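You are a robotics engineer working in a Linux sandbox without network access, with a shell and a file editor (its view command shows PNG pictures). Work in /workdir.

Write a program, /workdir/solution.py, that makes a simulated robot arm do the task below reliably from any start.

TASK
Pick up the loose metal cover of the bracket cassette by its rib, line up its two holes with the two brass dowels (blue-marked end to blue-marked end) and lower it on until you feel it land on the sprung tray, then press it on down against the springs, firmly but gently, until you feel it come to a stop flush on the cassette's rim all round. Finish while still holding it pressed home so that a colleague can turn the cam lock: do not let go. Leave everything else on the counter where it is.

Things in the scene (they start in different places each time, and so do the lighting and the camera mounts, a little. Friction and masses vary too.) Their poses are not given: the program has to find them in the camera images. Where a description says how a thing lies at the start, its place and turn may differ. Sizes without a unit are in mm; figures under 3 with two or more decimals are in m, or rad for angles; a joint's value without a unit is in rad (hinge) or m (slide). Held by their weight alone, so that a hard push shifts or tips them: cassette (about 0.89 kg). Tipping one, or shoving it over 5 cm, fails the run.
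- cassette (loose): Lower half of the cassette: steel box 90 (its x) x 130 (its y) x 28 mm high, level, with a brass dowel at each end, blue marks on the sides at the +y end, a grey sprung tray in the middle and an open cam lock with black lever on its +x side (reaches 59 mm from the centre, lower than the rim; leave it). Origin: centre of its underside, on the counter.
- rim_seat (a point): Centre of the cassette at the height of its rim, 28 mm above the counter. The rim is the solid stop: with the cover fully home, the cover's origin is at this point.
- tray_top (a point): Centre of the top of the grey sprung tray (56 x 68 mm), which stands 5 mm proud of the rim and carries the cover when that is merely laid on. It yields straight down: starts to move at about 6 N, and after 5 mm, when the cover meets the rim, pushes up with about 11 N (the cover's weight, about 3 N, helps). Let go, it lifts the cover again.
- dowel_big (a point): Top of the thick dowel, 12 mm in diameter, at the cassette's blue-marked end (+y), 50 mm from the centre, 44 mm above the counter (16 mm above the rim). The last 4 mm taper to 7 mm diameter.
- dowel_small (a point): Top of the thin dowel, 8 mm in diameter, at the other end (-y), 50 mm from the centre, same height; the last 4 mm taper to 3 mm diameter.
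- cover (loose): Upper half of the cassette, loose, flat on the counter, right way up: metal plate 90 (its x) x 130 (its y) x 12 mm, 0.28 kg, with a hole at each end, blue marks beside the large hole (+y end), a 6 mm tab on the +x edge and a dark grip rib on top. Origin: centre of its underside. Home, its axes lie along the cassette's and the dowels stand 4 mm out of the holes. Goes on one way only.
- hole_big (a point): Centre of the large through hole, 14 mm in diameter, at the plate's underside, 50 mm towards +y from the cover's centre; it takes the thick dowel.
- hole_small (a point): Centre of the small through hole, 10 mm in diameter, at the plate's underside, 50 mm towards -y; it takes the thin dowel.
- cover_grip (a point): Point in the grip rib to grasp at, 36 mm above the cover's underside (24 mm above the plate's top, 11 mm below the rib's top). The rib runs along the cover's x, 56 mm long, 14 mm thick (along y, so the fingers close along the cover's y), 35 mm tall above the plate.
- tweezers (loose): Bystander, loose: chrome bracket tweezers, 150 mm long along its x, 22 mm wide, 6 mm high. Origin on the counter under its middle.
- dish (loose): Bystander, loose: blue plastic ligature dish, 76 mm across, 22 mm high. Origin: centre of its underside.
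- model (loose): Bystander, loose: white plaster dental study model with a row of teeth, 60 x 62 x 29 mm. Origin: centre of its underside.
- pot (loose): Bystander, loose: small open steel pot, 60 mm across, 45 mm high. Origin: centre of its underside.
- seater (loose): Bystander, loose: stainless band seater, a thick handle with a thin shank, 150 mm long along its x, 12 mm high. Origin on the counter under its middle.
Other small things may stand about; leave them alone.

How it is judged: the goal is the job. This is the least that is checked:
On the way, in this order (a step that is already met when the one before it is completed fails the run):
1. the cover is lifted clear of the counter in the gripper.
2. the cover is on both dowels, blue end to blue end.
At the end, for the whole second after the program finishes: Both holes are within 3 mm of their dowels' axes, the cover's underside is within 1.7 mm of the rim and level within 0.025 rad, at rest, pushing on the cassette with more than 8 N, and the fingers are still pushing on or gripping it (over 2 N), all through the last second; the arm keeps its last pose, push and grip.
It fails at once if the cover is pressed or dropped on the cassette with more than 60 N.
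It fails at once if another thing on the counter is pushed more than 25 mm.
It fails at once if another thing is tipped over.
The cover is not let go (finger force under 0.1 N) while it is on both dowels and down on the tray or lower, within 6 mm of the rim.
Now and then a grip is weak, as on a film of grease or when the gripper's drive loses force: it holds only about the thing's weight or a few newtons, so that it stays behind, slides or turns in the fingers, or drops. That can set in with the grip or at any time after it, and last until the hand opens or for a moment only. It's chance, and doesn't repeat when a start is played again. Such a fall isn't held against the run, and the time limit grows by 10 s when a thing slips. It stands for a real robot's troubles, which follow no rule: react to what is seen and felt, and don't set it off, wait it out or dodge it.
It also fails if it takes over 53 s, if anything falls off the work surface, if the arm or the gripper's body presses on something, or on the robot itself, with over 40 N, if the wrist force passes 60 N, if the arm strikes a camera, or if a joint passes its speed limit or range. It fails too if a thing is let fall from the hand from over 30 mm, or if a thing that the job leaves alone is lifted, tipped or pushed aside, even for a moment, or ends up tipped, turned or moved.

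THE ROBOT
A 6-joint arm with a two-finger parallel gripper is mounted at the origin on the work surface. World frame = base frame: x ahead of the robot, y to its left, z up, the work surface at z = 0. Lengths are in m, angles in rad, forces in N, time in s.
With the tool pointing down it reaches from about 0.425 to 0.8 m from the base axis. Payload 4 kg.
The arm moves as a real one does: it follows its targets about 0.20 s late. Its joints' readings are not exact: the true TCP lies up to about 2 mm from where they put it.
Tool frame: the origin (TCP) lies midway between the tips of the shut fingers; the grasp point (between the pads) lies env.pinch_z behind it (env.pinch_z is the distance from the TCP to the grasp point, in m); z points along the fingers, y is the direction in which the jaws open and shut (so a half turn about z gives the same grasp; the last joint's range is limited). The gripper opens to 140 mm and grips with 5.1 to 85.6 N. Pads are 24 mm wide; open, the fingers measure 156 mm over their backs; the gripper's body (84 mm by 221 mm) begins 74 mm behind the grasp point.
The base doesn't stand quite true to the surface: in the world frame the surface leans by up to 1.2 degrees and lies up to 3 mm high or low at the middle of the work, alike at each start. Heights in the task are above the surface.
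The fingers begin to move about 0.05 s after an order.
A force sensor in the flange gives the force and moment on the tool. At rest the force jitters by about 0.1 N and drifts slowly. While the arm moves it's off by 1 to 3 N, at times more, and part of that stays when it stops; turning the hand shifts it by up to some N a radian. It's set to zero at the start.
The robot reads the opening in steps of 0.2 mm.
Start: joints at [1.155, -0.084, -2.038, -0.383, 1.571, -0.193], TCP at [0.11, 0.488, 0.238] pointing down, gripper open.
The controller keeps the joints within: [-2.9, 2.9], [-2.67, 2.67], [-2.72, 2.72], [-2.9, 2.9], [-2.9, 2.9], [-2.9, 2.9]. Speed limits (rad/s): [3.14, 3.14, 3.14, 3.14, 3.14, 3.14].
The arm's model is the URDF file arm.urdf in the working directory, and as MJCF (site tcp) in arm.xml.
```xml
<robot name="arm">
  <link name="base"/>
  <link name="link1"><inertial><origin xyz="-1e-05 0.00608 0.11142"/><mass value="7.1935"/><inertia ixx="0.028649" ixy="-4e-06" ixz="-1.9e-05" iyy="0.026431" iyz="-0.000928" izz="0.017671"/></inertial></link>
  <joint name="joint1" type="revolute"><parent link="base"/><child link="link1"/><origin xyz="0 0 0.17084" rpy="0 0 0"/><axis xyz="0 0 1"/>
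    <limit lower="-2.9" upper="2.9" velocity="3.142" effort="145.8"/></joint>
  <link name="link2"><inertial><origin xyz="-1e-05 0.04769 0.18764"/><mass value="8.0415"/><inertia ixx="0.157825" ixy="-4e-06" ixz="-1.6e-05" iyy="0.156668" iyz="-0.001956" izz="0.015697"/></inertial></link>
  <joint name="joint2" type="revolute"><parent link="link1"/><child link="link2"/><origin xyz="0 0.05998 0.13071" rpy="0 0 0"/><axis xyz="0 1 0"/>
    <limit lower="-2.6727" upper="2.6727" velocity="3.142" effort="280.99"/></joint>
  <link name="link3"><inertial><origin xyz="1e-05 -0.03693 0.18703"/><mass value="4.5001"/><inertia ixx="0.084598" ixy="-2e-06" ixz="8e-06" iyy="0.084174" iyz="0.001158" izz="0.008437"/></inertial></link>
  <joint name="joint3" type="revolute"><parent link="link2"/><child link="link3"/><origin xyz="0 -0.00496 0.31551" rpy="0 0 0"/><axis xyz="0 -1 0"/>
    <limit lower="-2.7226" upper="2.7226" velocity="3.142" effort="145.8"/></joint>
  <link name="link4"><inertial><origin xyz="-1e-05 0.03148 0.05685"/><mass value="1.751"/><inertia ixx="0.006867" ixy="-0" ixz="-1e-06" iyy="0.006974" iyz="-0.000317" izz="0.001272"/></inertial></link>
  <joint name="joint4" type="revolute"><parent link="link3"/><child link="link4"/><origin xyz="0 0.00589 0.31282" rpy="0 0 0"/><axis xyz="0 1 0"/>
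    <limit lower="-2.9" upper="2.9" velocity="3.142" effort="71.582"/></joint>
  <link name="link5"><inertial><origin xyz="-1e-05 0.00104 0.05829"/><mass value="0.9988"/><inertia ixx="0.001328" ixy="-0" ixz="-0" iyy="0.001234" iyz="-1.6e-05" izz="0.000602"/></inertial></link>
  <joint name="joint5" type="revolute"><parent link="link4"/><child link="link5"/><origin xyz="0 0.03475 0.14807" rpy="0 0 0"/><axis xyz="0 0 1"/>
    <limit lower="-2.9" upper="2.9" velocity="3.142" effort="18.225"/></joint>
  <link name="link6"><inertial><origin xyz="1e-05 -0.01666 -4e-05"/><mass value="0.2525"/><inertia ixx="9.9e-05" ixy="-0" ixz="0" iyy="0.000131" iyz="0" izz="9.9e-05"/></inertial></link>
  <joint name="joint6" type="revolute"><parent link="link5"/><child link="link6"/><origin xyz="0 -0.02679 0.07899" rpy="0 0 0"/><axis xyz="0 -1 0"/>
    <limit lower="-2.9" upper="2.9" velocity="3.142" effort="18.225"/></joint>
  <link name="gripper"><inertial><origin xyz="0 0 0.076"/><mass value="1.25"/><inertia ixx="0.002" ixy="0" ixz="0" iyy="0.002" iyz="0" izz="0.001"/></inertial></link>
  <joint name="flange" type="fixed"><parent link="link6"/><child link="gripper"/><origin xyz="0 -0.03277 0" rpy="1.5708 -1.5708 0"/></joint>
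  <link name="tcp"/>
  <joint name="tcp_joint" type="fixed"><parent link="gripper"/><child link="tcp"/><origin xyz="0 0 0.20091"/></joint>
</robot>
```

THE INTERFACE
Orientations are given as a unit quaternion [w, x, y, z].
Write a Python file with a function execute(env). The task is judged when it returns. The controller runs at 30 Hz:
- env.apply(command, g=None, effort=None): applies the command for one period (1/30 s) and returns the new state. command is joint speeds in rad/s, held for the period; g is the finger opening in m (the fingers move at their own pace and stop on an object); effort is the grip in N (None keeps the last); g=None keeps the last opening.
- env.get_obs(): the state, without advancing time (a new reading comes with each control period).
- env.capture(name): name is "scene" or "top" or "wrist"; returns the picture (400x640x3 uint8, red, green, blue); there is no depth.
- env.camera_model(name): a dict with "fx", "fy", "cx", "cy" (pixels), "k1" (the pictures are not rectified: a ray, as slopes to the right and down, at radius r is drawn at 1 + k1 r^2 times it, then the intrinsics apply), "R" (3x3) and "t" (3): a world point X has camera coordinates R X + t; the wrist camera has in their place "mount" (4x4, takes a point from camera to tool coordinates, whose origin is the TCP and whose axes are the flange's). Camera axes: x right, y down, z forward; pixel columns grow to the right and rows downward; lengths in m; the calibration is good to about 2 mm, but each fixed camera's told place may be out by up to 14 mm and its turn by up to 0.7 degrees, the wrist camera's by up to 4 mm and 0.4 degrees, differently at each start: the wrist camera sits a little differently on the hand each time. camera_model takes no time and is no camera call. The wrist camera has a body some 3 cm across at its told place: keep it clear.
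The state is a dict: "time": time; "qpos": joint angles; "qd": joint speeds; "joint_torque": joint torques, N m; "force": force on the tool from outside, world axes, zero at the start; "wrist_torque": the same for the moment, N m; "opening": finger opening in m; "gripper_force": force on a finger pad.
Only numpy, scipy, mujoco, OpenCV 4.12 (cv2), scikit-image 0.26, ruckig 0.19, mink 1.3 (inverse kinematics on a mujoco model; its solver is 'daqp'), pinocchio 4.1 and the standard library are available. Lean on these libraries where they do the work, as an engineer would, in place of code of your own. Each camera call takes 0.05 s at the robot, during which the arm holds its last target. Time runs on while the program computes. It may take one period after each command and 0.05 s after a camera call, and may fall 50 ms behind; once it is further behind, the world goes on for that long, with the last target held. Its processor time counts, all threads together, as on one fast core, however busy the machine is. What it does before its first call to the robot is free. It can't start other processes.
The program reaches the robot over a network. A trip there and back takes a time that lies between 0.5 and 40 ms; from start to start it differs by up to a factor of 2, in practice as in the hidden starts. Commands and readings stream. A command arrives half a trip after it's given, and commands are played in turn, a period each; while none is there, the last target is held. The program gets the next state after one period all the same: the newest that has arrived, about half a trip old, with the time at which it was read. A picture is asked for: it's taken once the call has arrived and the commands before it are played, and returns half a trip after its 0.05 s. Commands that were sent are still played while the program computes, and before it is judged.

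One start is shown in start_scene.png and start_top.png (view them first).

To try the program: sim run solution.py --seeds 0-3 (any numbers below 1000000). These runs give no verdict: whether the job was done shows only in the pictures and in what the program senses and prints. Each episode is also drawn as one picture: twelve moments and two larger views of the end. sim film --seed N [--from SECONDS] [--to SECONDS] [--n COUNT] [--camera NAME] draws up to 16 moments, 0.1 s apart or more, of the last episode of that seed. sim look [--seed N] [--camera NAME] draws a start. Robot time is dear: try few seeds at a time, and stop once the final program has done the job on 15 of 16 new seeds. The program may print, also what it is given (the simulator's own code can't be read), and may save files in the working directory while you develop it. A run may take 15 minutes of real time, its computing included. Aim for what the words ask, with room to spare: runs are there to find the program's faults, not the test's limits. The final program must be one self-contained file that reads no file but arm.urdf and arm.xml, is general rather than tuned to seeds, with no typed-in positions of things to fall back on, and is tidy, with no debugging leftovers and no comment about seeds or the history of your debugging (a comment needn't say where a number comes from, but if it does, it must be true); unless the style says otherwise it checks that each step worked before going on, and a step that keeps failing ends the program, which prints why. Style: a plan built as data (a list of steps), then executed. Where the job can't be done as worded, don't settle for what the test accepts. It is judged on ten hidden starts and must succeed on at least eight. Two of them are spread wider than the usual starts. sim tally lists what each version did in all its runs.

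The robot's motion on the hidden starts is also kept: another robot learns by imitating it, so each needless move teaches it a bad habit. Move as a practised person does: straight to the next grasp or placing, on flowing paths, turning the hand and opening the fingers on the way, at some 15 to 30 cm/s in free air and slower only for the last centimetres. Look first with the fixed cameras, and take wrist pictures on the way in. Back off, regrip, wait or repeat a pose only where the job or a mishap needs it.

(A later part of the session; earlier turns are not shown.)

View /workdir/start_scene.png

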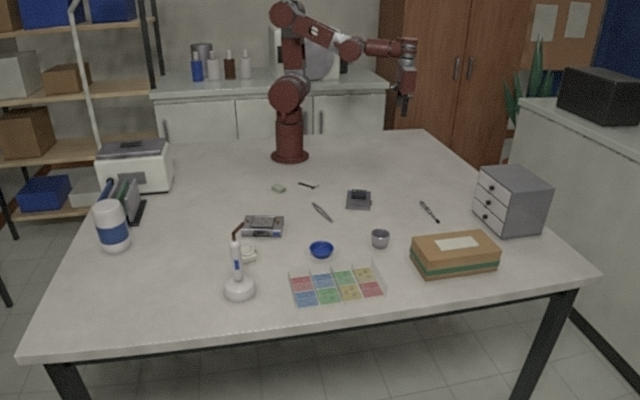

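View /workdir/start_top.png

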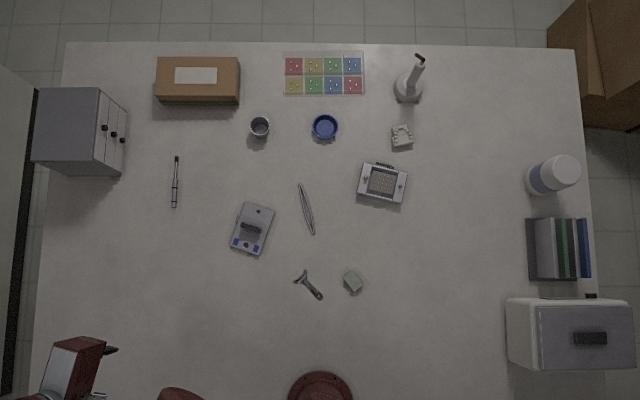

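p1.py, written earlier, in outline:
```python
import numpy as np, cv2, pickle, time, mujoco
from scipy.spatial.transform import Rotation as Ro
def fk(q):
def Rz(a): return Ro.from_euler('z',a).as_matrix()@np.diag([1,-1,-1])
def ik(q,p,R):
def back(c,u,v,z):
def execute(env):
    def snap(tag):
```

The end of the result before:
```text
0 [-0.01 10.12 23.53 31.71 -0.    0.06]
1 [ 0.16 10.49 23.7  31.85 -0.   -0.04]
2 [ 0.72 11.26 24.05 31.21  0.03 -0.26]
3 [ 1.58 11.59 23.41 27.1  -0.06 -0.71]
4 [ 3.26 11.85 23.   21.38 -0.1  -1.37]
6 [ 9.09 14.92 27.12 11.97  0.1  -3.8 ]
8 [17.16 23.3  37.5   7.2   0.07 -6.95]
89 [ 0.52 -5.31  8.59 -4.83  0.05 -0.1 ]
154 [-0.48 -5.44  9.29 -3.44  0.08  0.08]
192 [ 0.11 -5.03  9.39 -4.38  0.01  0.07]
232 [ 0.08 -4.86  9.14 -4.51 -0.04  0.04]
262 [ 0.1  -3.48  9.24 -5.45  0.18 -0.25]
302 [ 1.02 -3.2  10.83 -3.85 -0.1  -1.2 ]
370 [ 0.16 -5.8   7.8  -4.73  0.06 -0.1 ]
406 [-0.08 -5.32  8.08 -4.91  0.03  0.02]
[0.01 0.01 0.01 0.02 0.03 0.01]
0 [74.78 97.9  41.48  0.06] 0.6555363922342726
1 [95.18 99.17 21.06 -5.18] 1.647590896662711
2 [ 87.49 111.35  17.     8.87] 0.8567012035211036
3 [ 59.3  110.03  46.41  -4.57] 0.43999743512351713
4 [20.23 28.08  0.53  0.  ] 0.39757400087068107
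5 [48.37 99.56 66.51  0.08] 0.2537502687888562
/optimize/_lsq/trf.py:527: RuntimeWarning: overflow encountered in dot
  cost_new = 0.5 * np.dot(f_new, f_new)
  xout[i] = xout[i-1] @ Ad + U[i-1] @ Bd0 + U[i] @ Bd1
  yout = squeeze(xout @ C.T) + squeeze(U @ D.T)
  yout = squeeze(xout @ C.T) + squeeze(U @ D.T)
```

```bash
cd /workdir; cat > an2.py <<'E'
import cv2,numpy as np,pickle
from scipy.optimize import least_squares
from scipy.spatial.transform import Rotation as Ro
from scipy.interpolate import CubicHermiteSpline as CH
from p1 import fk
np.set_printoptions(precision=3,suppress=True,linewidth=200)
L,P,cm=pickle.load(open('d/p1.pkl','rb'))
def T(R,p): M=np.eye(4);M[:3,:3]=R;M[:3,3]=p;return M
def X(v): return T(Ro.from_rotvec(v[3:]).as_matrix(),v[:3])
def proj(M,p,f=1):
    c=p@M[:3,:3].T+M[:3,3];s=c[:,:2]/c[:,2:];s=s*(1+cm['k1']*(s*s).sum(1))[:,None];return s*cm['fx']*f+[cm['cx'],cm['cy']]
def tool(i,dt):
    _,a,b,_=P[i];q=CH([a['time'],b['time']],[a['qpos'],b['qpos']],[a['qd'],b['qd']])(b['time']-dt);p,R=fk(q);return T(R,p)
def blobs(im):
    f=im.astype(np.float32);y=(f[...,0]-f[...,2])/(f.sum(2)+30);y=cv2.GaussianBlur(y,(0,0),.7)
    n,l,st,c=cv2.connectedComponentsWithStats((y>.1).astype(np.uint8));o=[]
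    for k in range(1,n):
        if 15<st[k,4]<120 and c[k,1]<290:
            m=cv2.dilate((l==k).astype(np.uint8),np.ones((3,3)))*np.clip(f[...,0]-f[...,2]-10,0,None);M=cv2.moments(m.astype(np.float32));o.append([M['m10']/M['m00'],M['m01']/M['m00']])
    return np.array(o)
G=np.array([[x*.012,y*.012,.033] for x in (-1.5,-.5,.5,1.5) for y in range(-2,3)])
C0=X(np.array([.5194,-.2458,0,0,0,-.485]));obs={}
for i in (0,9,10,11):
    b=blobs(P[i][3]);M=np.linalg.inv(tool(i,.05)@cm['mount'])@C0;u=proj(M,G)
    best=max(((np.linalg.norm((u+c-u[7])[:,None]-b,axis=2).min(1)<5).sum(),k) for k,c in enumerate(b))
    u=u+b[best[1]]-u[7];j=np.linalg.norm(u[:,None]-b,axis=2).argmin(1);obs[i]=b[j]
    r=least_squares(lambda v:(proj(M@X(v),G)-b[j]).ravel(),np.zeros(6));print(i,best[0],r.x*1e3,r.fun.std())
    W=M@X(r.x)
    if i in(0,11):
      out=[]
      for z in (.033,.028,.044):
        g=np.mgrid[60:-60:-.2,75:-75:-.2]/1e3;u=proj(W,np.c_[g[0].ravel(),g[1].ravel(),np.full(g[0].size,z)]).reshape(*g[0].shape,2).astype(np.float32)
        im=cv2.remap(P[i][3][...,::-1].copy(),u,None,cv2.INTER_CUBIC)
        px=lambda x,y:(int(round((75-y)*5)),int(round((60-x)*5)))
        if z==.033: cv2.rectangle(im,px(28,34),px(-28,-34),(0,0,255))
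        if z==.028: cv2.rectangle(im,px(45,65),px(-45,-65),(0,0,255))
        if z==.044: cv2.circle(im,px(0,50),17,(0,0,255));cv2.circle(im,px(0,-50),8,(0,0,255))
        out.append(im)
      cv2.imwrite(f'd/r{i}.png',np.vstack(out))
cv2.imwrite('m.png',np.hstack([cv2.imread('d/r0.png'),cv2.imread('d/r11.png')]))
def res(v):
    g=G*[1+v[13],1+v[14],1]
    return np.r_[np.concatenate([(proj(np.linalg.inv(tool(i,v[12])@cm['mount']@X(v[6:12]))@C0@X(v[:6]),g)-obs[i]).ravel() for i in obs])/.2,v[6:9]/.002,v[9:12]/.004]
r=least_squares(res,np.r_[np.zeros(12),.05,0,0]);print(r.x*1e3,r.fun.std())
E
python an2.py
```

View /workdir/m.png

```text
0 20 [-5.007 -4.052 -1.448 10.931  5.041  8.693] 0.06384110265606335
9 20 [-4.311 -7.344 -1.035 14.763  1.225 -0.499] 0.06275288025015263
10 20 [ -4.369  -5.518  -1.439  -1.155 -10.47    6.159] 0.06952687795001594
11 20 [-4.628 -4.358 -1.098 -1.078 -7.905  8.582] 0.06464517171402578
[-3.306 -1.313 -2.081 15.022 -1.254  5.851 -2.034 -1.27   0.039  1.026 -2.373  2.423 58.094  1.327  2.042] 0.3607822216190152
```

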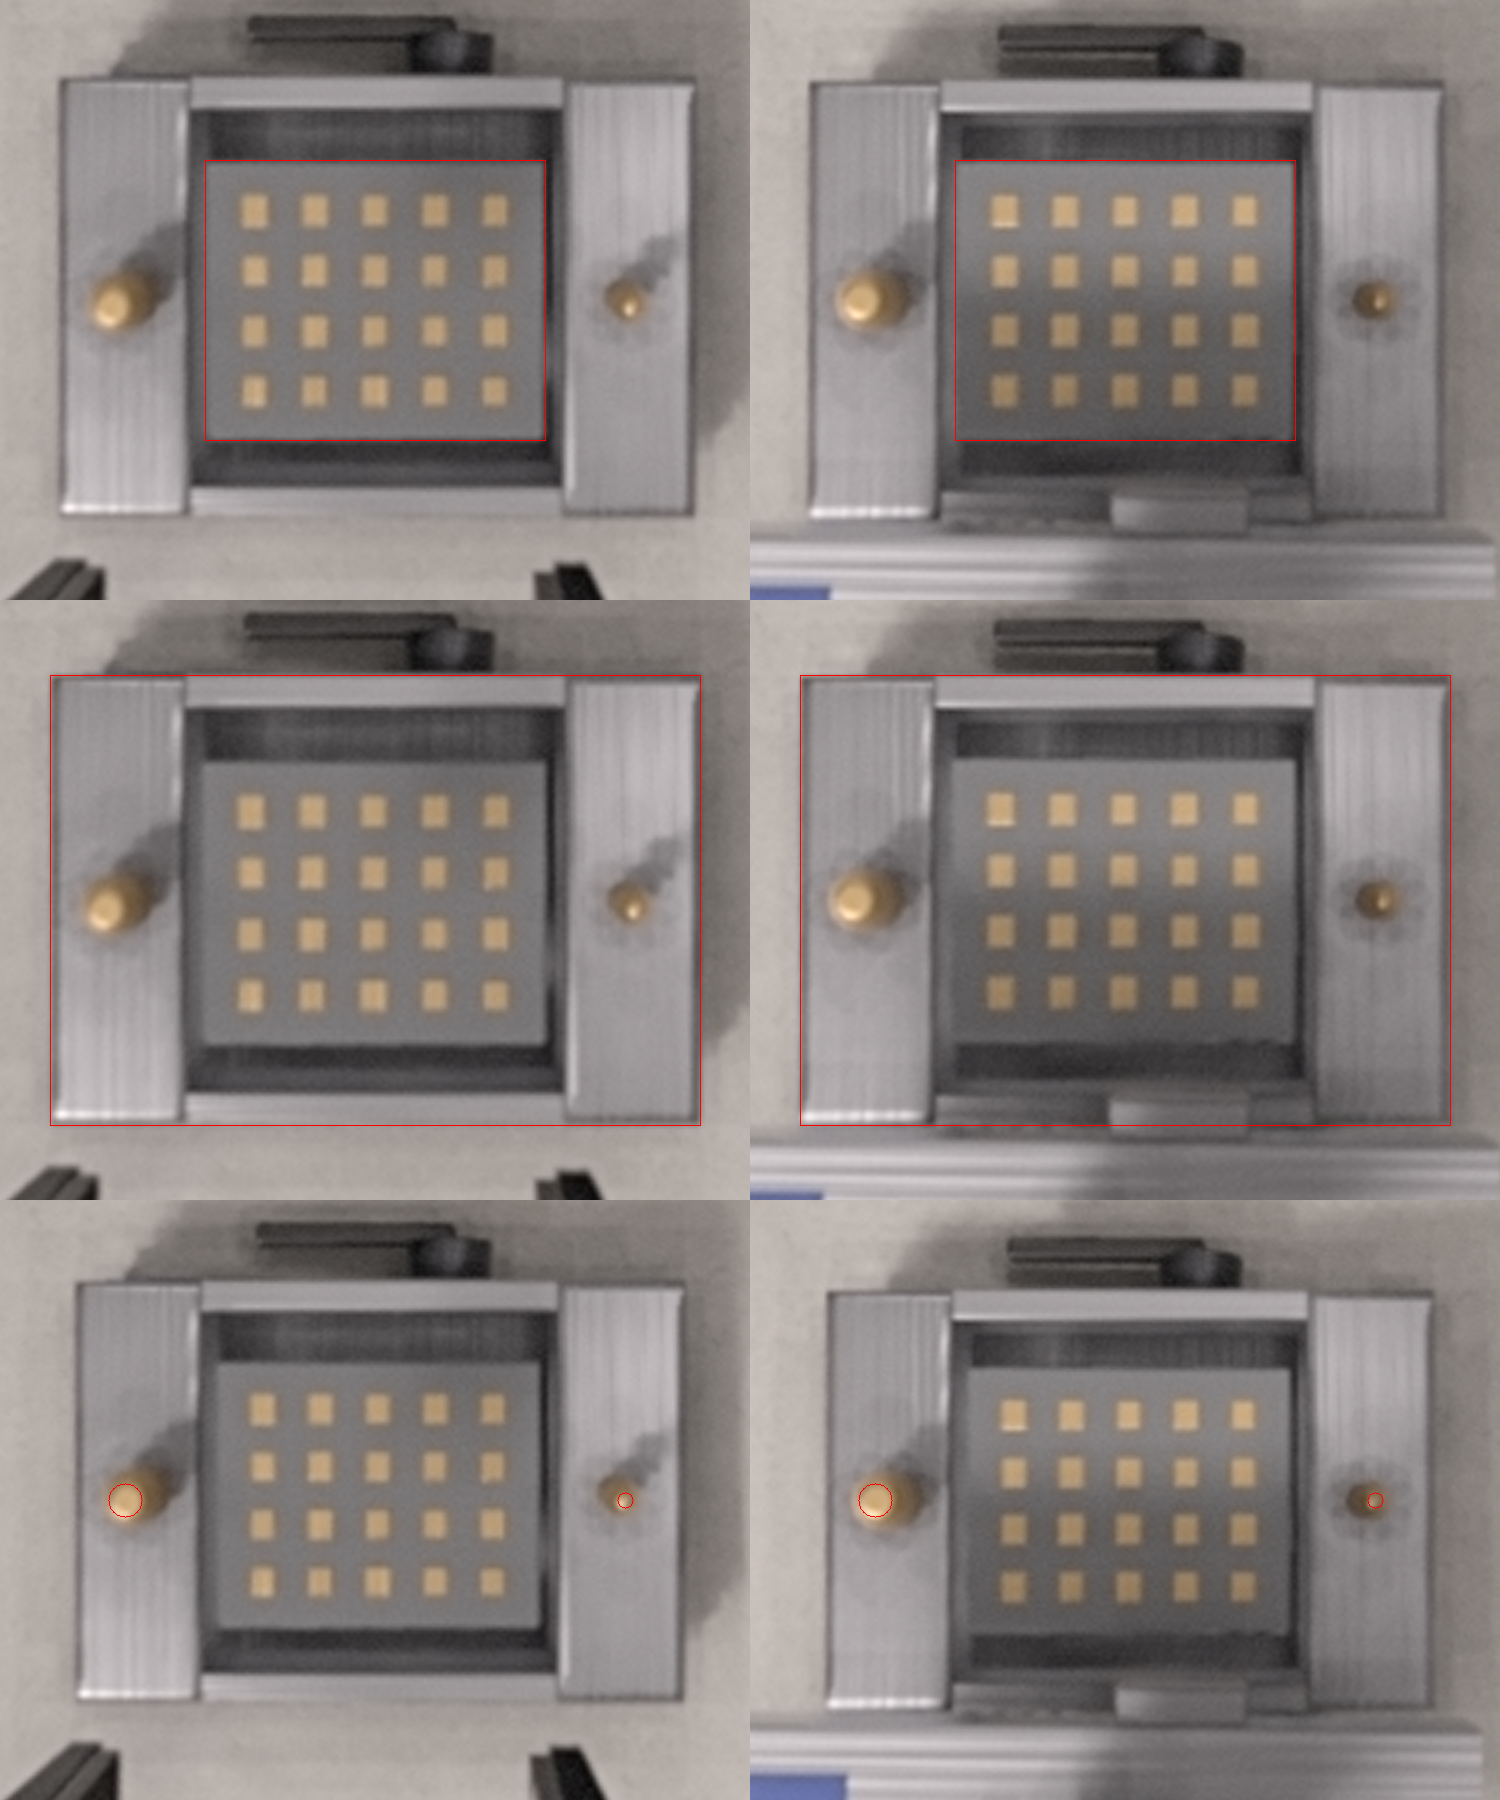

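```bash
cd /workdir; cat > part1.py <<'E'
"""Fit the cover on the bracket cassette and hold it pressed home.

The top camera finds both parts roughly. Wrist pictures taken on the way in fix
the cover, then the cassette and the cover in the hand together, so that errors
of the camera mount cancel. The last centimetres go by feel. PLAN, at the end of
the file, lists the steps. Units are m, rad, N and s; poses are 4x4 matrices.
"""
from collections import deque, namedtuple
from itertools import permutations

import cv2
import mink
import mujoco
import numpy as np
import ruckig
from scipy.interpolate import CubicHermiteSpline
from scipy.spatial.transform import Rotation

cv2.setNumThreads(1)

# The parts, each in its own frame.
HALF_X, HALF_Y = 0.045, 0.065
PLATE_TOP, GRIP_HEIGHT, RIB_TOP = 0.012, 0.036, 0.047
RIB_HALF_X, RIB_HALF_Y = 0.028, 0.007
HOLES = ((0.050, 0.007), (-0.050, 0.005))  # y, radius
MARK_X, MARK_Y, MARK_HALF_X, MARK_HALF_Y = 0.029, 0.050, 0.007, 0.010
RIM, TRAY_TOP, DOWEL_TOP = 0.028, 0.033, 0.044
TRAY_PADS = np.array([(0.012 * i, 0.012 * j, TRAY_TOP)
                      for i in (-1.5, -0.5, 0.5, 1.5) for j in range(-2, 3)])
DOWELS = np.array([(0.0, y, 0.038) for y, _ in HOLES])  # middle of what is seen of each


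class StepFailed(Exception):
    """A step's check did not pass."""


# ---------------------------------------------------------------- geometry

def pose(position=(0, 0, 0), turn=(0, 0, 0)):
    matrix = np.eye(4)
    matrix[:3, :3] = Rotation.from_rotvec(turn).as_matrix()
    matrix[:3, 3] = position
    return matrix


def carried(frame, points):
    return np.asarray(points) @ frame[:3, :3].T + frame[:3, 3]


def nudged(frame, change):
    """The frame shifted, and turned about its own origin, along its parent's axes."""
    result = pose(frame[:3, 3] + change[:3], change[3:])
    result[:3, :3] = result[:3, :3] @ frame[:3, :3]
    return result


def change_between(start, end):
    """The change for which nudged(start, change) is end."""
    turn = Rotation.from_matrix(end[:3, :3] @ start[:3, :3].T).as_rotvec()
    return np.r_[end[:3, 3] - start[:3, 3], turn]


def tilt_of(frame):
    return float(np.arccos(min(1.0, abs(frame[2, 2]))))


def wrapped(angle):
    return (angle + np.pi) % (2 * np.pi) - np.pi


def rectangle(x, y, half_x, half_y, z):
    return np.array([(x + i * half_x, y + j * half_y, z)
                     for i, j in ((1, -1), (1, 1), (-1, 1), (-1, -1))])


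# ---------------------------------------------------------------- pictures

class View:
    """A picture with the camera's pose in some reference frame."""

    def __init__(self, image, lens, camera, clear=None):
        self.image, self.lens, self.camera = image, lens, camera
        self.clear = np.ones(image.shape[:2], bool) if clear is None else clear
        self.to_camera = np.linalg.inv(camera)
        self.focal = np.array([lens["fx"], lens["fy"]])
        self.centre = np.array([lens["cx"], lens["cy"]])
        red, green, blue = cv2.split(cv2.GaussianBlur(image.astype(np.float32), (0, 0), 0.6))
        self.grey = (red + green + blue) / 3
        warmth = (red - blue) / (3 * self.grey + 30)
        self.warmth = warmth - np.median(warmth[::8, ::8][self.clear[::8, ::8]])
        self.blueness = blue - red

    def project(self, points):
        local = carried(self.to_camera, points)
        slope = local[:, :2] / np.maximum(local[:, 2:], 1e-3)
        spread = 1 + self.lens["k1"] * np.minimum((slope ** 2).sum(1, keepdims=True), 3.0)
        return slope * spread * self.focal + self.centre

    def on_plane(self, pixels, height):
        drawn = slope = (np.reshape(pixels, (-1, 2)) - self.centre) / self.focal
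        for _ in range(6):
            slope = drawn / (1 + self.lens["k1"] * (slope ** 2).sum(1, keepdims=True))
        rays = np.c_[slope, np.ones(len(slope))] @ self.camera[:3, :3].T
        eye = self.camera[:3, 3]
        return eye + rays * (height - eye[2]) / rays[:, 2:]

    def sees(self, pixels):
        column, row = np.rint(pixels).astype(int).T
        rows, columns = self.clear.shape
        inside = (column > 2) & (column < columns - 3) & (row > 2) & (row < rows - 3)
        return inside & self.clear[row.clip(0, rows - 1), column.clip(0, columns - 1)]

    def blobs(self, mask, weight, height):
        """Weighted centres (pixels) and areas (on a level plane) of the mask's patches."""
        count, labels, stats, _ = cv2.connectedComponentsWithStats((mask & self.clear).astype(np.uint8))
        centres, sizes = [], []
        for label in range(1, count):
            left, top, width, tall, size = stats[label]
            if size < 5 or size > 4000:
                continue
            left, top = max(left - 1, 0), max(top - 1, 0)
            box = np.s_[top:top + tall + 2, left:left + width + 2]
            patch = cv2.dilate((labels[box] == label).astype(np.float32), None)
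            moments = cv2.moments(patch * np.maximum(weight[box], 1e-3))
            centres.append((left + moments["m10"] / moments["m00"], top + moments["m01"] / moments["m00"]))
            sizes.append(size)
        centres = np.reshape(centres, (-1, 2))
        here, right, below = (self.on_plane(centres + step, height) for step in ((0, 0), (1, 0), (0, 1)))
        return centres, np.array(sizes) * np.linalg.norm(np.cross(right - here, below - here), axis=1)


def sample(channel, pixels):
    grid = np.asarray(pixels, np.float32)
    values = cv2.remap(channel, grid.reshape(len(grid), -1, 2), None, cv2.INTER_LINEAR,
                       borderMode=cv2.BORDER_REPLICATE)
    return values.reshape(grid.shape[:-1])


def adjust(view, frame, points, pixels, normals, noise, prior, covariance):
    """Robust Gauss-Newton fit of a frame so that its points meet the pixels along the normals.

    Returns the frame, its covariance and the misses in pixels.
    """
    stiffness = np.linalg.inv(covariance)
    for _ in range(3):
        placed = carried(frame, points)
        drawn = view.project(placed)
        miss = ((pixels - drawn) * normals).sum(1)
        slope = np.stack([((view.project(placed + 1e-5 * axis) - drawn) * normals).sum(1) / 1e-5
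                          for axis in np.eye(3)], axis=1)
        jacobian = np.c_[slope, np.cross(placed - frame[:3, 3], slope)]
        scale = np.maximum(noise, 1.5 * np.median(np.abs(miss)))
        weighted = jacobian.T / (scale ** 2 + (miss / 1.5) ** 2)
        information = weighted @ jacobian + stiffness
        pull = weighted @ miss + stiffness @ change_between(frame, prior)
        frame = nudged(frame, np.linalg.solve(information, pull))
    return frame, np.linalg.inv(information), miss


# ---------------------------------------------------------------- finding the cover

def cover_outline():
    """Points on the cover's edges, their outward directions and the kind of each edge."""
    rows = []

    def add_rectangle(corners, kind, spacing):
        for start, end in zip(corners, np.roll(corners, -1, axis=0)):
            length = np.linalg.norm(end - start)
            outward = np.cross(end - start, (0, 0, 1)) / length
            for along in np.linspace(0.002, length - 0.002, int(length / spacing)):
                rows.append((start + (end - start) * along / length, outward, kind))

    for side in (1, -1):
        add_rectangle(rectangle(side * MARK_X, MARK_Y, MARK_HALF_X, MARK_HALF_Y, PLATE_TOP), "mark", 0.0025)
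    add_rectangle(rectangle(0, 0, HALF_X - 0.0003, HALF_Y - 0.0003, PLATE_TOP), "plate", 0.005)
    add_rectangle(rectangle(0, 0, RIB_HALF_X - 0.0003, RIB_HALF_Y - 0.0003, RIB_TOP), "rib", 0.004)
    for y, radius in HOLES:
        for angle in np.linspace(0, 2 * np.pi, 24, endpoint=False):
            outward = np.array([np.cos(angle), np.sin(angle), 0])
            rows.append(((0, y, PLATE_TOP) + radius * outward, outward, "hole"))
    return tuple(np.array(column) for column in zip(*rows))


EDGE_POINTS, EDGE_OUTWARD, EDGE_KIND = cover_outline()
RIB_SPOTS = np.array([(x, 0, z) for x in (-0.018, -0.009, 0, 0.009, 0.018) for z in (0.025, 0.042)])
PLATE_SPOTS = np.array([(x, y, PLATE_TOP) for x in (-0.036, -0.02, 0.02, 0.036) for y in (-0.055, -0.035, 0.03)])


def spot_cover(view, height=0.0):
    """Rough pose of the cover from its two blue marks and dark rib, or None."""
    pixels, areas = view.blobs(view.warmth < -0.07, -view.warmth, height + PLATE_TOP)
    share = areas / (4 * MARK_HALF_X * MARK_HALF_Y)
    marks = view.on_plane(pixels[(share > 0.3) & (share < 2.4)], height + PLATE_TOP)
    best, best_contrast = None, 0.2
    for first, second in permutations(marks, 2):
        across = first - second
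        ratio = 2 * MARK_X / np.linalg.norm(across)
        if not 0.8 < ratio < 1.2:
            continue
        middle, eye = (first + second) / 2, view.camera[:3, 3]
        if eye[2] < 0.6:  # from close by, the marks' spacing also tells their height
            middle = eye + (middle - eye) * ratio
        frame = pose(middle, (0, 0, np.arctan2(across[1], across[0]))) @ pose((0, -MARK_Y, -PLATE_TOP))
        rib, plate = (np.median(sample(view.grey, view.project(carried(frame, spots))))
                      for spots in (RIB_SPOTS, PLATE_SPOTS))
        if 1 - rib / plate > best_contrast:
            best, best_contrast = frame, 1 - rib / plate
    return best


def fit_cover(view, guess, covariance, held=False):
    """Fit the cover's edges to a wrist picture. Returns pose and covariance, or None."""
    frame = guess
    for reach in (8, 5, 3, 2):
        points, outward = carried(frame, EDGE_POINTS), EDGE_OUTWARD @ frame[:3, :3].T
        pixels = view.project(points)
        # An outer edge is sharp only where its side wall is turned away from the camera.
        turned_away = ((view.camera[:3, 3] - points) * outward).sum(1) < 0
        use = view.sees(pixels) & (turned_away | np.isin(EDGE_KIND, ("mark", "hole")))
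        if held:
            use &= EDGE_KIND != "rib"
        if use.sum() < 40:
            return None
        kind, pixels = EDGE_KIND[use], pixels[use]
        along = view.project(points[use] + 1e-4 * np.cross(outward[use], frame[:3, 2])) - pixels
        normals = along[:, ::-1] * (1, -1) / np.linalg.norm(along, axis=1, keepdims=True)
        normals *= np.sign(((view.project(points[use] + 1e-4 * outward[use]) - pixels) * normals).sum(1))[:, None]

        steps = np.arange(-reach - 0.5, reach + 0.6, 0.25)
        lines = pixels[:, None] + steps[:, None] * normals[:, None]
        profile = np.where((kind == "mark")[:, None], -sample(view.blueness, lines), sample(view.grey, lines))
        rise, steps = profile[:, 4:] - profile[:, :-4], steps[2:-2]
        rise[kind == "plate"] = np.abs(rise[kind == "plate"])
        peak = (rise * np.exp(-0.5 * (steps / reach) ** 2)).argmax(1)
        strength = rise[np.arange(len(peak)), peak]
        crest = np.maximum(rise - 0.6 * strength[:, None], 1e-6) * (np.abs(steps - steps[peak, None]) <= 1.25)
        found = pixels + normals * ((crest * steps).sum(1) / crest.sum(1))[:, None]
        clear = strength > 3
        if clear.sum() < 30:
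            return None
        noise = np.where(kind == "mark", 0.3, 0.5)
        frame, spread, miss = adjust(view, frame, EDGE_POINTS[use][clear], found[clear], normals[clear],
                                     noise[clear], guess, covariance)
    met = kind[clear][np.abs(miss) < 1.0]
    marks_met = (met == "mark").sum() >= max(10, 0.7 * (kind == "mark").sum())
    return (frame, spread) if marks_met and len(met) >= 0.55 * len(kind) else None


# ---------------------------------------------------------------- finding the cassette

PLAN_STEP = 0.003
PLAN_X, PLAN_Y = np.arange(0.27, 0.90, PLAN_STEP), np.arange(-0.52, 0.52, PLAN_STEP)
CASSETTE_SHADES = (  # x, y, half x, half y, brightness
    (0, 0, HALF_X, HALF_Y, 0.85), (0, 0, 0.038, 0.039, 0.25), (0, 0, 0.028, 0.034, 0.65),
    (0.055, 0.005, 0.004, 0.022, 0.1), (0.051, -0.016, 0.006, 0.008, 0.1))


def cassette_templates():
    """The cassette as seen from above, at every 6 degrees of turn."""
    fine, size = 3, 49
    axis = (np.arange(size * fine) - (size * fine - 1) / 2) * PLAN_STEP / fine
    x, y = np.meshgrid(axis, axis, indexing="ij")
    templates = []
    for yaw in np.radians(np.arange(-180, 180, 6)):
        own_x, own_y = x * np.cos(yaw) + y * np.sin(yaw), y * np.cos(yaw) - x * np.sin(yaw)
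        shade = np.ones(x.shape, np.float32)
        for mid_x, mid_y, half_x, half_y, brightness in CASSETTE_SHADES:
            shade[(np.abs(own_x - mid_x) < half_x) & (np.abs(own_y - mid_y) < half_y)] = brightness
        templates.append((yaw, fine_detail(cv2.resize(shade, (size, size), interpolation=cv2.INTER_AREA))))
    return templates


def fine_detail(shade):
    return cv2.GaussianBlur(shade, (0, 0), 0.6) - cv2.GaussianBlur(shade, (0, 0), 3)


CASSETTE_TEMPLATES = cassette_templates()


def spot_cassette(view):
    """Rough pose of the cassette in a fixed camera's picture, or None."""
    x, y = np.meshgrid(PLAN_X, PLAN_Y, indexing="ij")
    pixels = view.project(np.c_[x.ravel(), y.ravel(), np.full(x.size, RIM)])
    plan = fine_detail(sample(view.grey, pixels.reshape(*x.shape, 2)))
    size = len(CASSETTE_TEMPLATES[0][1])

    def best_match(region, templates):
        matches = []
        for yaw, template in templates:
            _, score, _, (column, row) = cv2.minMaxLoc(cv2.matchTemplate(region, template, cv2.TM_CCOEFF_NORMED))
            matches.append((score, yaw, row, column))
        return max(matches)

    _, _, row, column = best_match(plan, CASSETTE_TEMPLATES[:30:2])
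    top, left = max(row - 6, 0), max(column - 6, 0)
    score, yaw, row, column = best_match(plan[top:top + size + 12, left:left + size + 12], CASSETTE_TEMPLATES)
    if score < 0.4:
        return None
    return pose((PLAN_X[top + row + size // 2], PLAN_Y[left + column + size // 2], 0), (0, 0, yaw))


def fit_cassette(view, guess, covariance):
    """Fit the tray's grid of brass pads in a wrist picture. Returns pose and covariance, or None.

    The dowels tell which pad is which, and by their sizes which end is which.
    """
    height = guess[2, 3] + TRAY_TOP
    pixels, areas = view.blobs(view.warmth > 0.055, -view.blueness - 0.1 * view.grey, height)
    spots = view.on_plane(pixels, height) @ (1, 1j, 0)
    near = (np.abs(spots - complex(*guess[:2, 3])) < 0.11) & (areas > 8e-6) & (areas < 500e-6)
    pixels, areas, spots = pixels[near], areas[near], spots[near]
    gaps = (spots[:, None] - spots).ravel()
    gaps = gaps[np.abs(np.abs(gaps) - 0.012) < 0.002]
    if len(gaps) < 16:
        return None
    yaw = np.arctan2(guess[1, 0], guess[0, 0])
    yaw += wrapped(np.angle((gaps ** 4).sum()) - 4 * yaw) / 4
    turned = pose(guess[:3, 3], (0, 0, yaw))
    model = view.on_plane(view.project(carried(turned, np.r_[TRAY_PADS, DOWELS])), height) @ (1, 1j, 0)
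    shifts = (spots[:, None] - model[:-2]).ravel()
    distance = np.abs((model + shifts[:, None])[:, :, None] - spots)
    hits = distance.min(2) < np.r_[np.full(len(TRAY_PADS), 0.003), 0.0045, 0.0045]
    best = (hits.sum(1) + 2 * hits[:, -2:].sum(1) - 20 * (distance.min(2) * hits).mean(1)).argmax()
    hit, blob = hits[best], distance[best].argmin(1)
    if not hit[-2:].all() or hit[:-2].sum() < 9:
        return None
    pads, seen = TRAY_PADS[hit[:-2]], blob[:-2][hit[:-2]]
    whole = areas[seen] > 0.7 * np.median(areas[seen])
    pads, seen = pads[whole], seen[whole]

    turn = wrapped(yaw - np.arctan2(guess[1, 0], guess[0, 0]))
    frame = start = nudged(guess, np.array([shifts[best].real, shifts[best].imag, 0, 0, 0, turn]))
    for _ in range(2):
        frame, spread, miss = adjust(view, frame, np.repeat(pads, 2, axis=0), np.repeat(pixels[seen], 2, axis=0),
                                     np.tile(np.eye(2), (len(pads), 1)), 0.12, start, covariance)
    if np.median(np.abs(miss)) > 0.4:
        return None
    if areas[blob[-1]] > 1.2 * areas[blob[-2]]:
        frame = frame @ pose(turn=(0, 0, np.pi))
    return frame, spread


def hand_mask(lens, shape, opening):
    """True where the wrist camera looks past the fingers and the gripper's body."""
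    view = View(np.zeros((8, 8, 3), np.uint8), lens, lens["mount"])
    solids = [np.r_[rectangle(0.03, 0, 0.017, 0.12, -0.086), rectangle(0, 0, 0.01, 0.12, -0.086)]]
    for side in (1, -1):
        middle = side * (opening / 2 + 0.005)
        solids.append(np.r_[rectangle(0, middle, 0.015, 0.008, 0.002), rectangle(0, middle, 0.017, 0.012, -0.07)])
    mask = np.ones(shape, np.uint8)
    for corners in solids[1:]:
        cv2.fillConvexPoly(mask, cv2.convexHull(np.rint(view.project(corners)).astype(np.int32)), 0)
    mask[int(view.project([(0.047, 0.02, -0.086)])[0, 1]):] = 0
    return mask.astype(bool)
E
python - <<'E'
import re
s=open('/workdir/part1.py').read()
old=s[s.index("    solids = [np.r_"):s.index("    mask[int(view")]
new='''    mask = np.ones(shape, np.uint8)
    for side in (1, -1):
        middle = side * (opening / 2 + 0.005)
        finger = np.r_[rectangle(0, middle, 0.015, 0.008, 0.002), rectangle(0, middle, 0.017, 0.012, -0.07)]
        cv2.fillConvexPoly(mask, cv2.convexHull(np.rint(view.project(finger)).astype(np.int32)), 0)
'''
open('/workdir/part1.py','w').write(s.replace(old,new))
E
cat > t1.py <<'E'
from part1 import *
import pickle,time
from p1 import fk
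np.set_printoptions(precision=2,suppress=True,linewidth=200)
D=pickle.load(open('d/p0.pkl','rb'));c=D['top'][0];M=np.eye(4);M[:3,:3]=c['R'];M[:3,3]=c['t']
def desc(T): return None if T is None else np.r_[T[:3,3]*1e3,T[0,2]*1e3,T[1,2]*1e3,np.degrees(np.arctan2(T[1,0],T[0,0]))]
for im in [D['top'][1]]+[cv2.imread(f)[...,::-1] for f in ['start_top.png']+[f'pics/look_{i}.png' for i in range(1,9)]]:
    t=time.time();v=View(im,c,np.linalg.inv(M));print(desc(spot_cover(v)),desc(spot_cassette(v)),time.time()-t)
L,P,cm=pickle.load(open('d/p1.pkl','rb'))
def tool(i,dt=.058):
    _,a,b,_=P[i];q=CubicHermiteSpline([a['time'],b['time']],[a['qpos'],b['qpos']],[a['qd'],b['qd']])(b['time']-dt);p,R=fk(q);T=pose(p);T[:3,:3]=R;return T
def draw(v,T):
    u=v.project(carried(T,EDGE_POINTS));im=v.image[...,::-1].copy();im[~v.clear]//=2;im[~v.clear,1]+=30
    c=np.clip(u.mean(0).astype(int)-[130,90],0,[380,220]);im=cv2.resize(im[c[1]:c[1]+180,c[0]:c[0]+260],None,fx=3,fy=3,interpolation=cv2.INTER_CUBIC)
    for p in u: cv2.circle(im,tuple(np.rint((p-c+.5)*3-.5).astype(int).tolist()),1,(0,0,255),-1)
    return im
ims=[];W=np.diag([.02,.02,.02,.03,.03,.1])**2
for i in (1,2,3,4):
    t=time.time();v=View(P[i][3],cm,tool(i)@cm['mount'],hand_mask(cm,(400,640),P[i][2]['opening']));g=spot_cover(v)
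    if g is None: print(i,'none');g=C
    r=fit_cover(v,g,W);print(i,desc(g),r and (desc(r[0]),np.sqrt(np.diag(r[1]))*1e3),time.time()-t);C=r[0];ims.append(draw(v,C))
H=np.linalg.inv(tool(6))@C;print(desc(H))
for i in range(6,13):
    t=time.time();v=View(P[i][3],cm,cm['mount'],hand_mask(cm,(400,640),P[i][2]['opening']));r=fit_cover(v,H,W,True);print(i,r and (desc(r[0]),np.sqrt(np.diag(r[1]))*1e3),time.time()-t)
    if i in(7,11): ims.append(draw(v,r[0]))
for i in (0,8,9,10,11):
    t=time.time();v=View(P[i][3],cm,tool(i)@cm['mount'],hand_mask(cm,(400,640),P[i][2]['opening']));r=fit_cassette(v,pose((.53,-.23,0),(0,0,-.4)),W);print(i,r and (desc(r[0]),np.sqrt(np.diag(r[1]))*1e3),time.time()-t)
cv2.imwrite('m.png',np.vstack([np.hstack(ims[i:i+2]) for i in (0,2,4)]))
E
python t1.py
```

View /workdir/m.png

```text
[604.46 198.97   0.     0.     0.    50.22] [ 519. -244.    0.    0.   -0.  -24.] 0.055513858795166016
[496.78 180.69   0.     0.     0.    70.07] [ 615. -181.    0.    0.   -0.  -12.] 0.037613630294799805
[ 625.76 -125.53    0.      0.      0.    -88.75] None 0.036047935485839844
[564.08 263.55   0.     0.     0.   -96.98] [ 507. -274.    0.    0.   -0.  -24.] 0.03627610206604004
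[ 578.51 -214.95    0.      0.      0.     38.81] [ 402.   74.    0.    0.   -0. -132.] 0.03631734848022461
[ 617.33  217.87    0.      0.      0.   -143.29] [ 552. -241.    0.    0.   -0.  -30.] 0.0359952449798584
[ 634.48 -175.45    0.      0.      0.     65.46] [492. 179.   0.   0.  -0. -12.] 0.0363163948059082
[ 559.9   299.63    0.      0.      0.   -163.98] [ 621. -133.    0.    0.   -0.   -6.] 0.03569316864013672
[492.43 -77.61   0.     0.     0.    34.24] [630. 236.   0.   0.  -0. -24.] 0.035588979721069336
[ 656.75  302.22    0.      0.      0.   -143.36] [ 483. -133.    0.    0.    0.   18.] 0.03675031661987305
1 [594.81 187.21  15.17   0.     0.    51.65] (array([590.67, 196.44,   1.21,  10.38, -18.  ,  51.35]), array([0.1 , 0.4 , 0.54, 3.57, 3.33, 1.97])) 0.013557672500610352
2 none
2 [590.67 196.44   1.21  10.38 -18.    51.35] (array([595.21, 196.53,   2.21, -33.73, -33.25,  51.4 ]), array([ 0.47,  0.28,  0.75, 17.15, 14.46,  8.35])) 0.009725570678710938
3 none
3 [595.21 196.53   2.21 -33.73 -33.25  51.4 ] None 0.0033369064331054688
Traceback (most recent call last):
  File "/workdir/t1.py", line 21, in <module>
    r=fit_cover(v,g,W);print(i,desc(g),r and (desc(r[0]),np.sqrt(np.diag(r[1]))*1e3),time.time()-t);C=r[0];ims.append(draw(v,C))
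                                                                                                      ~^^^
TypeError: 'NoneType' object is not subscriptable
```

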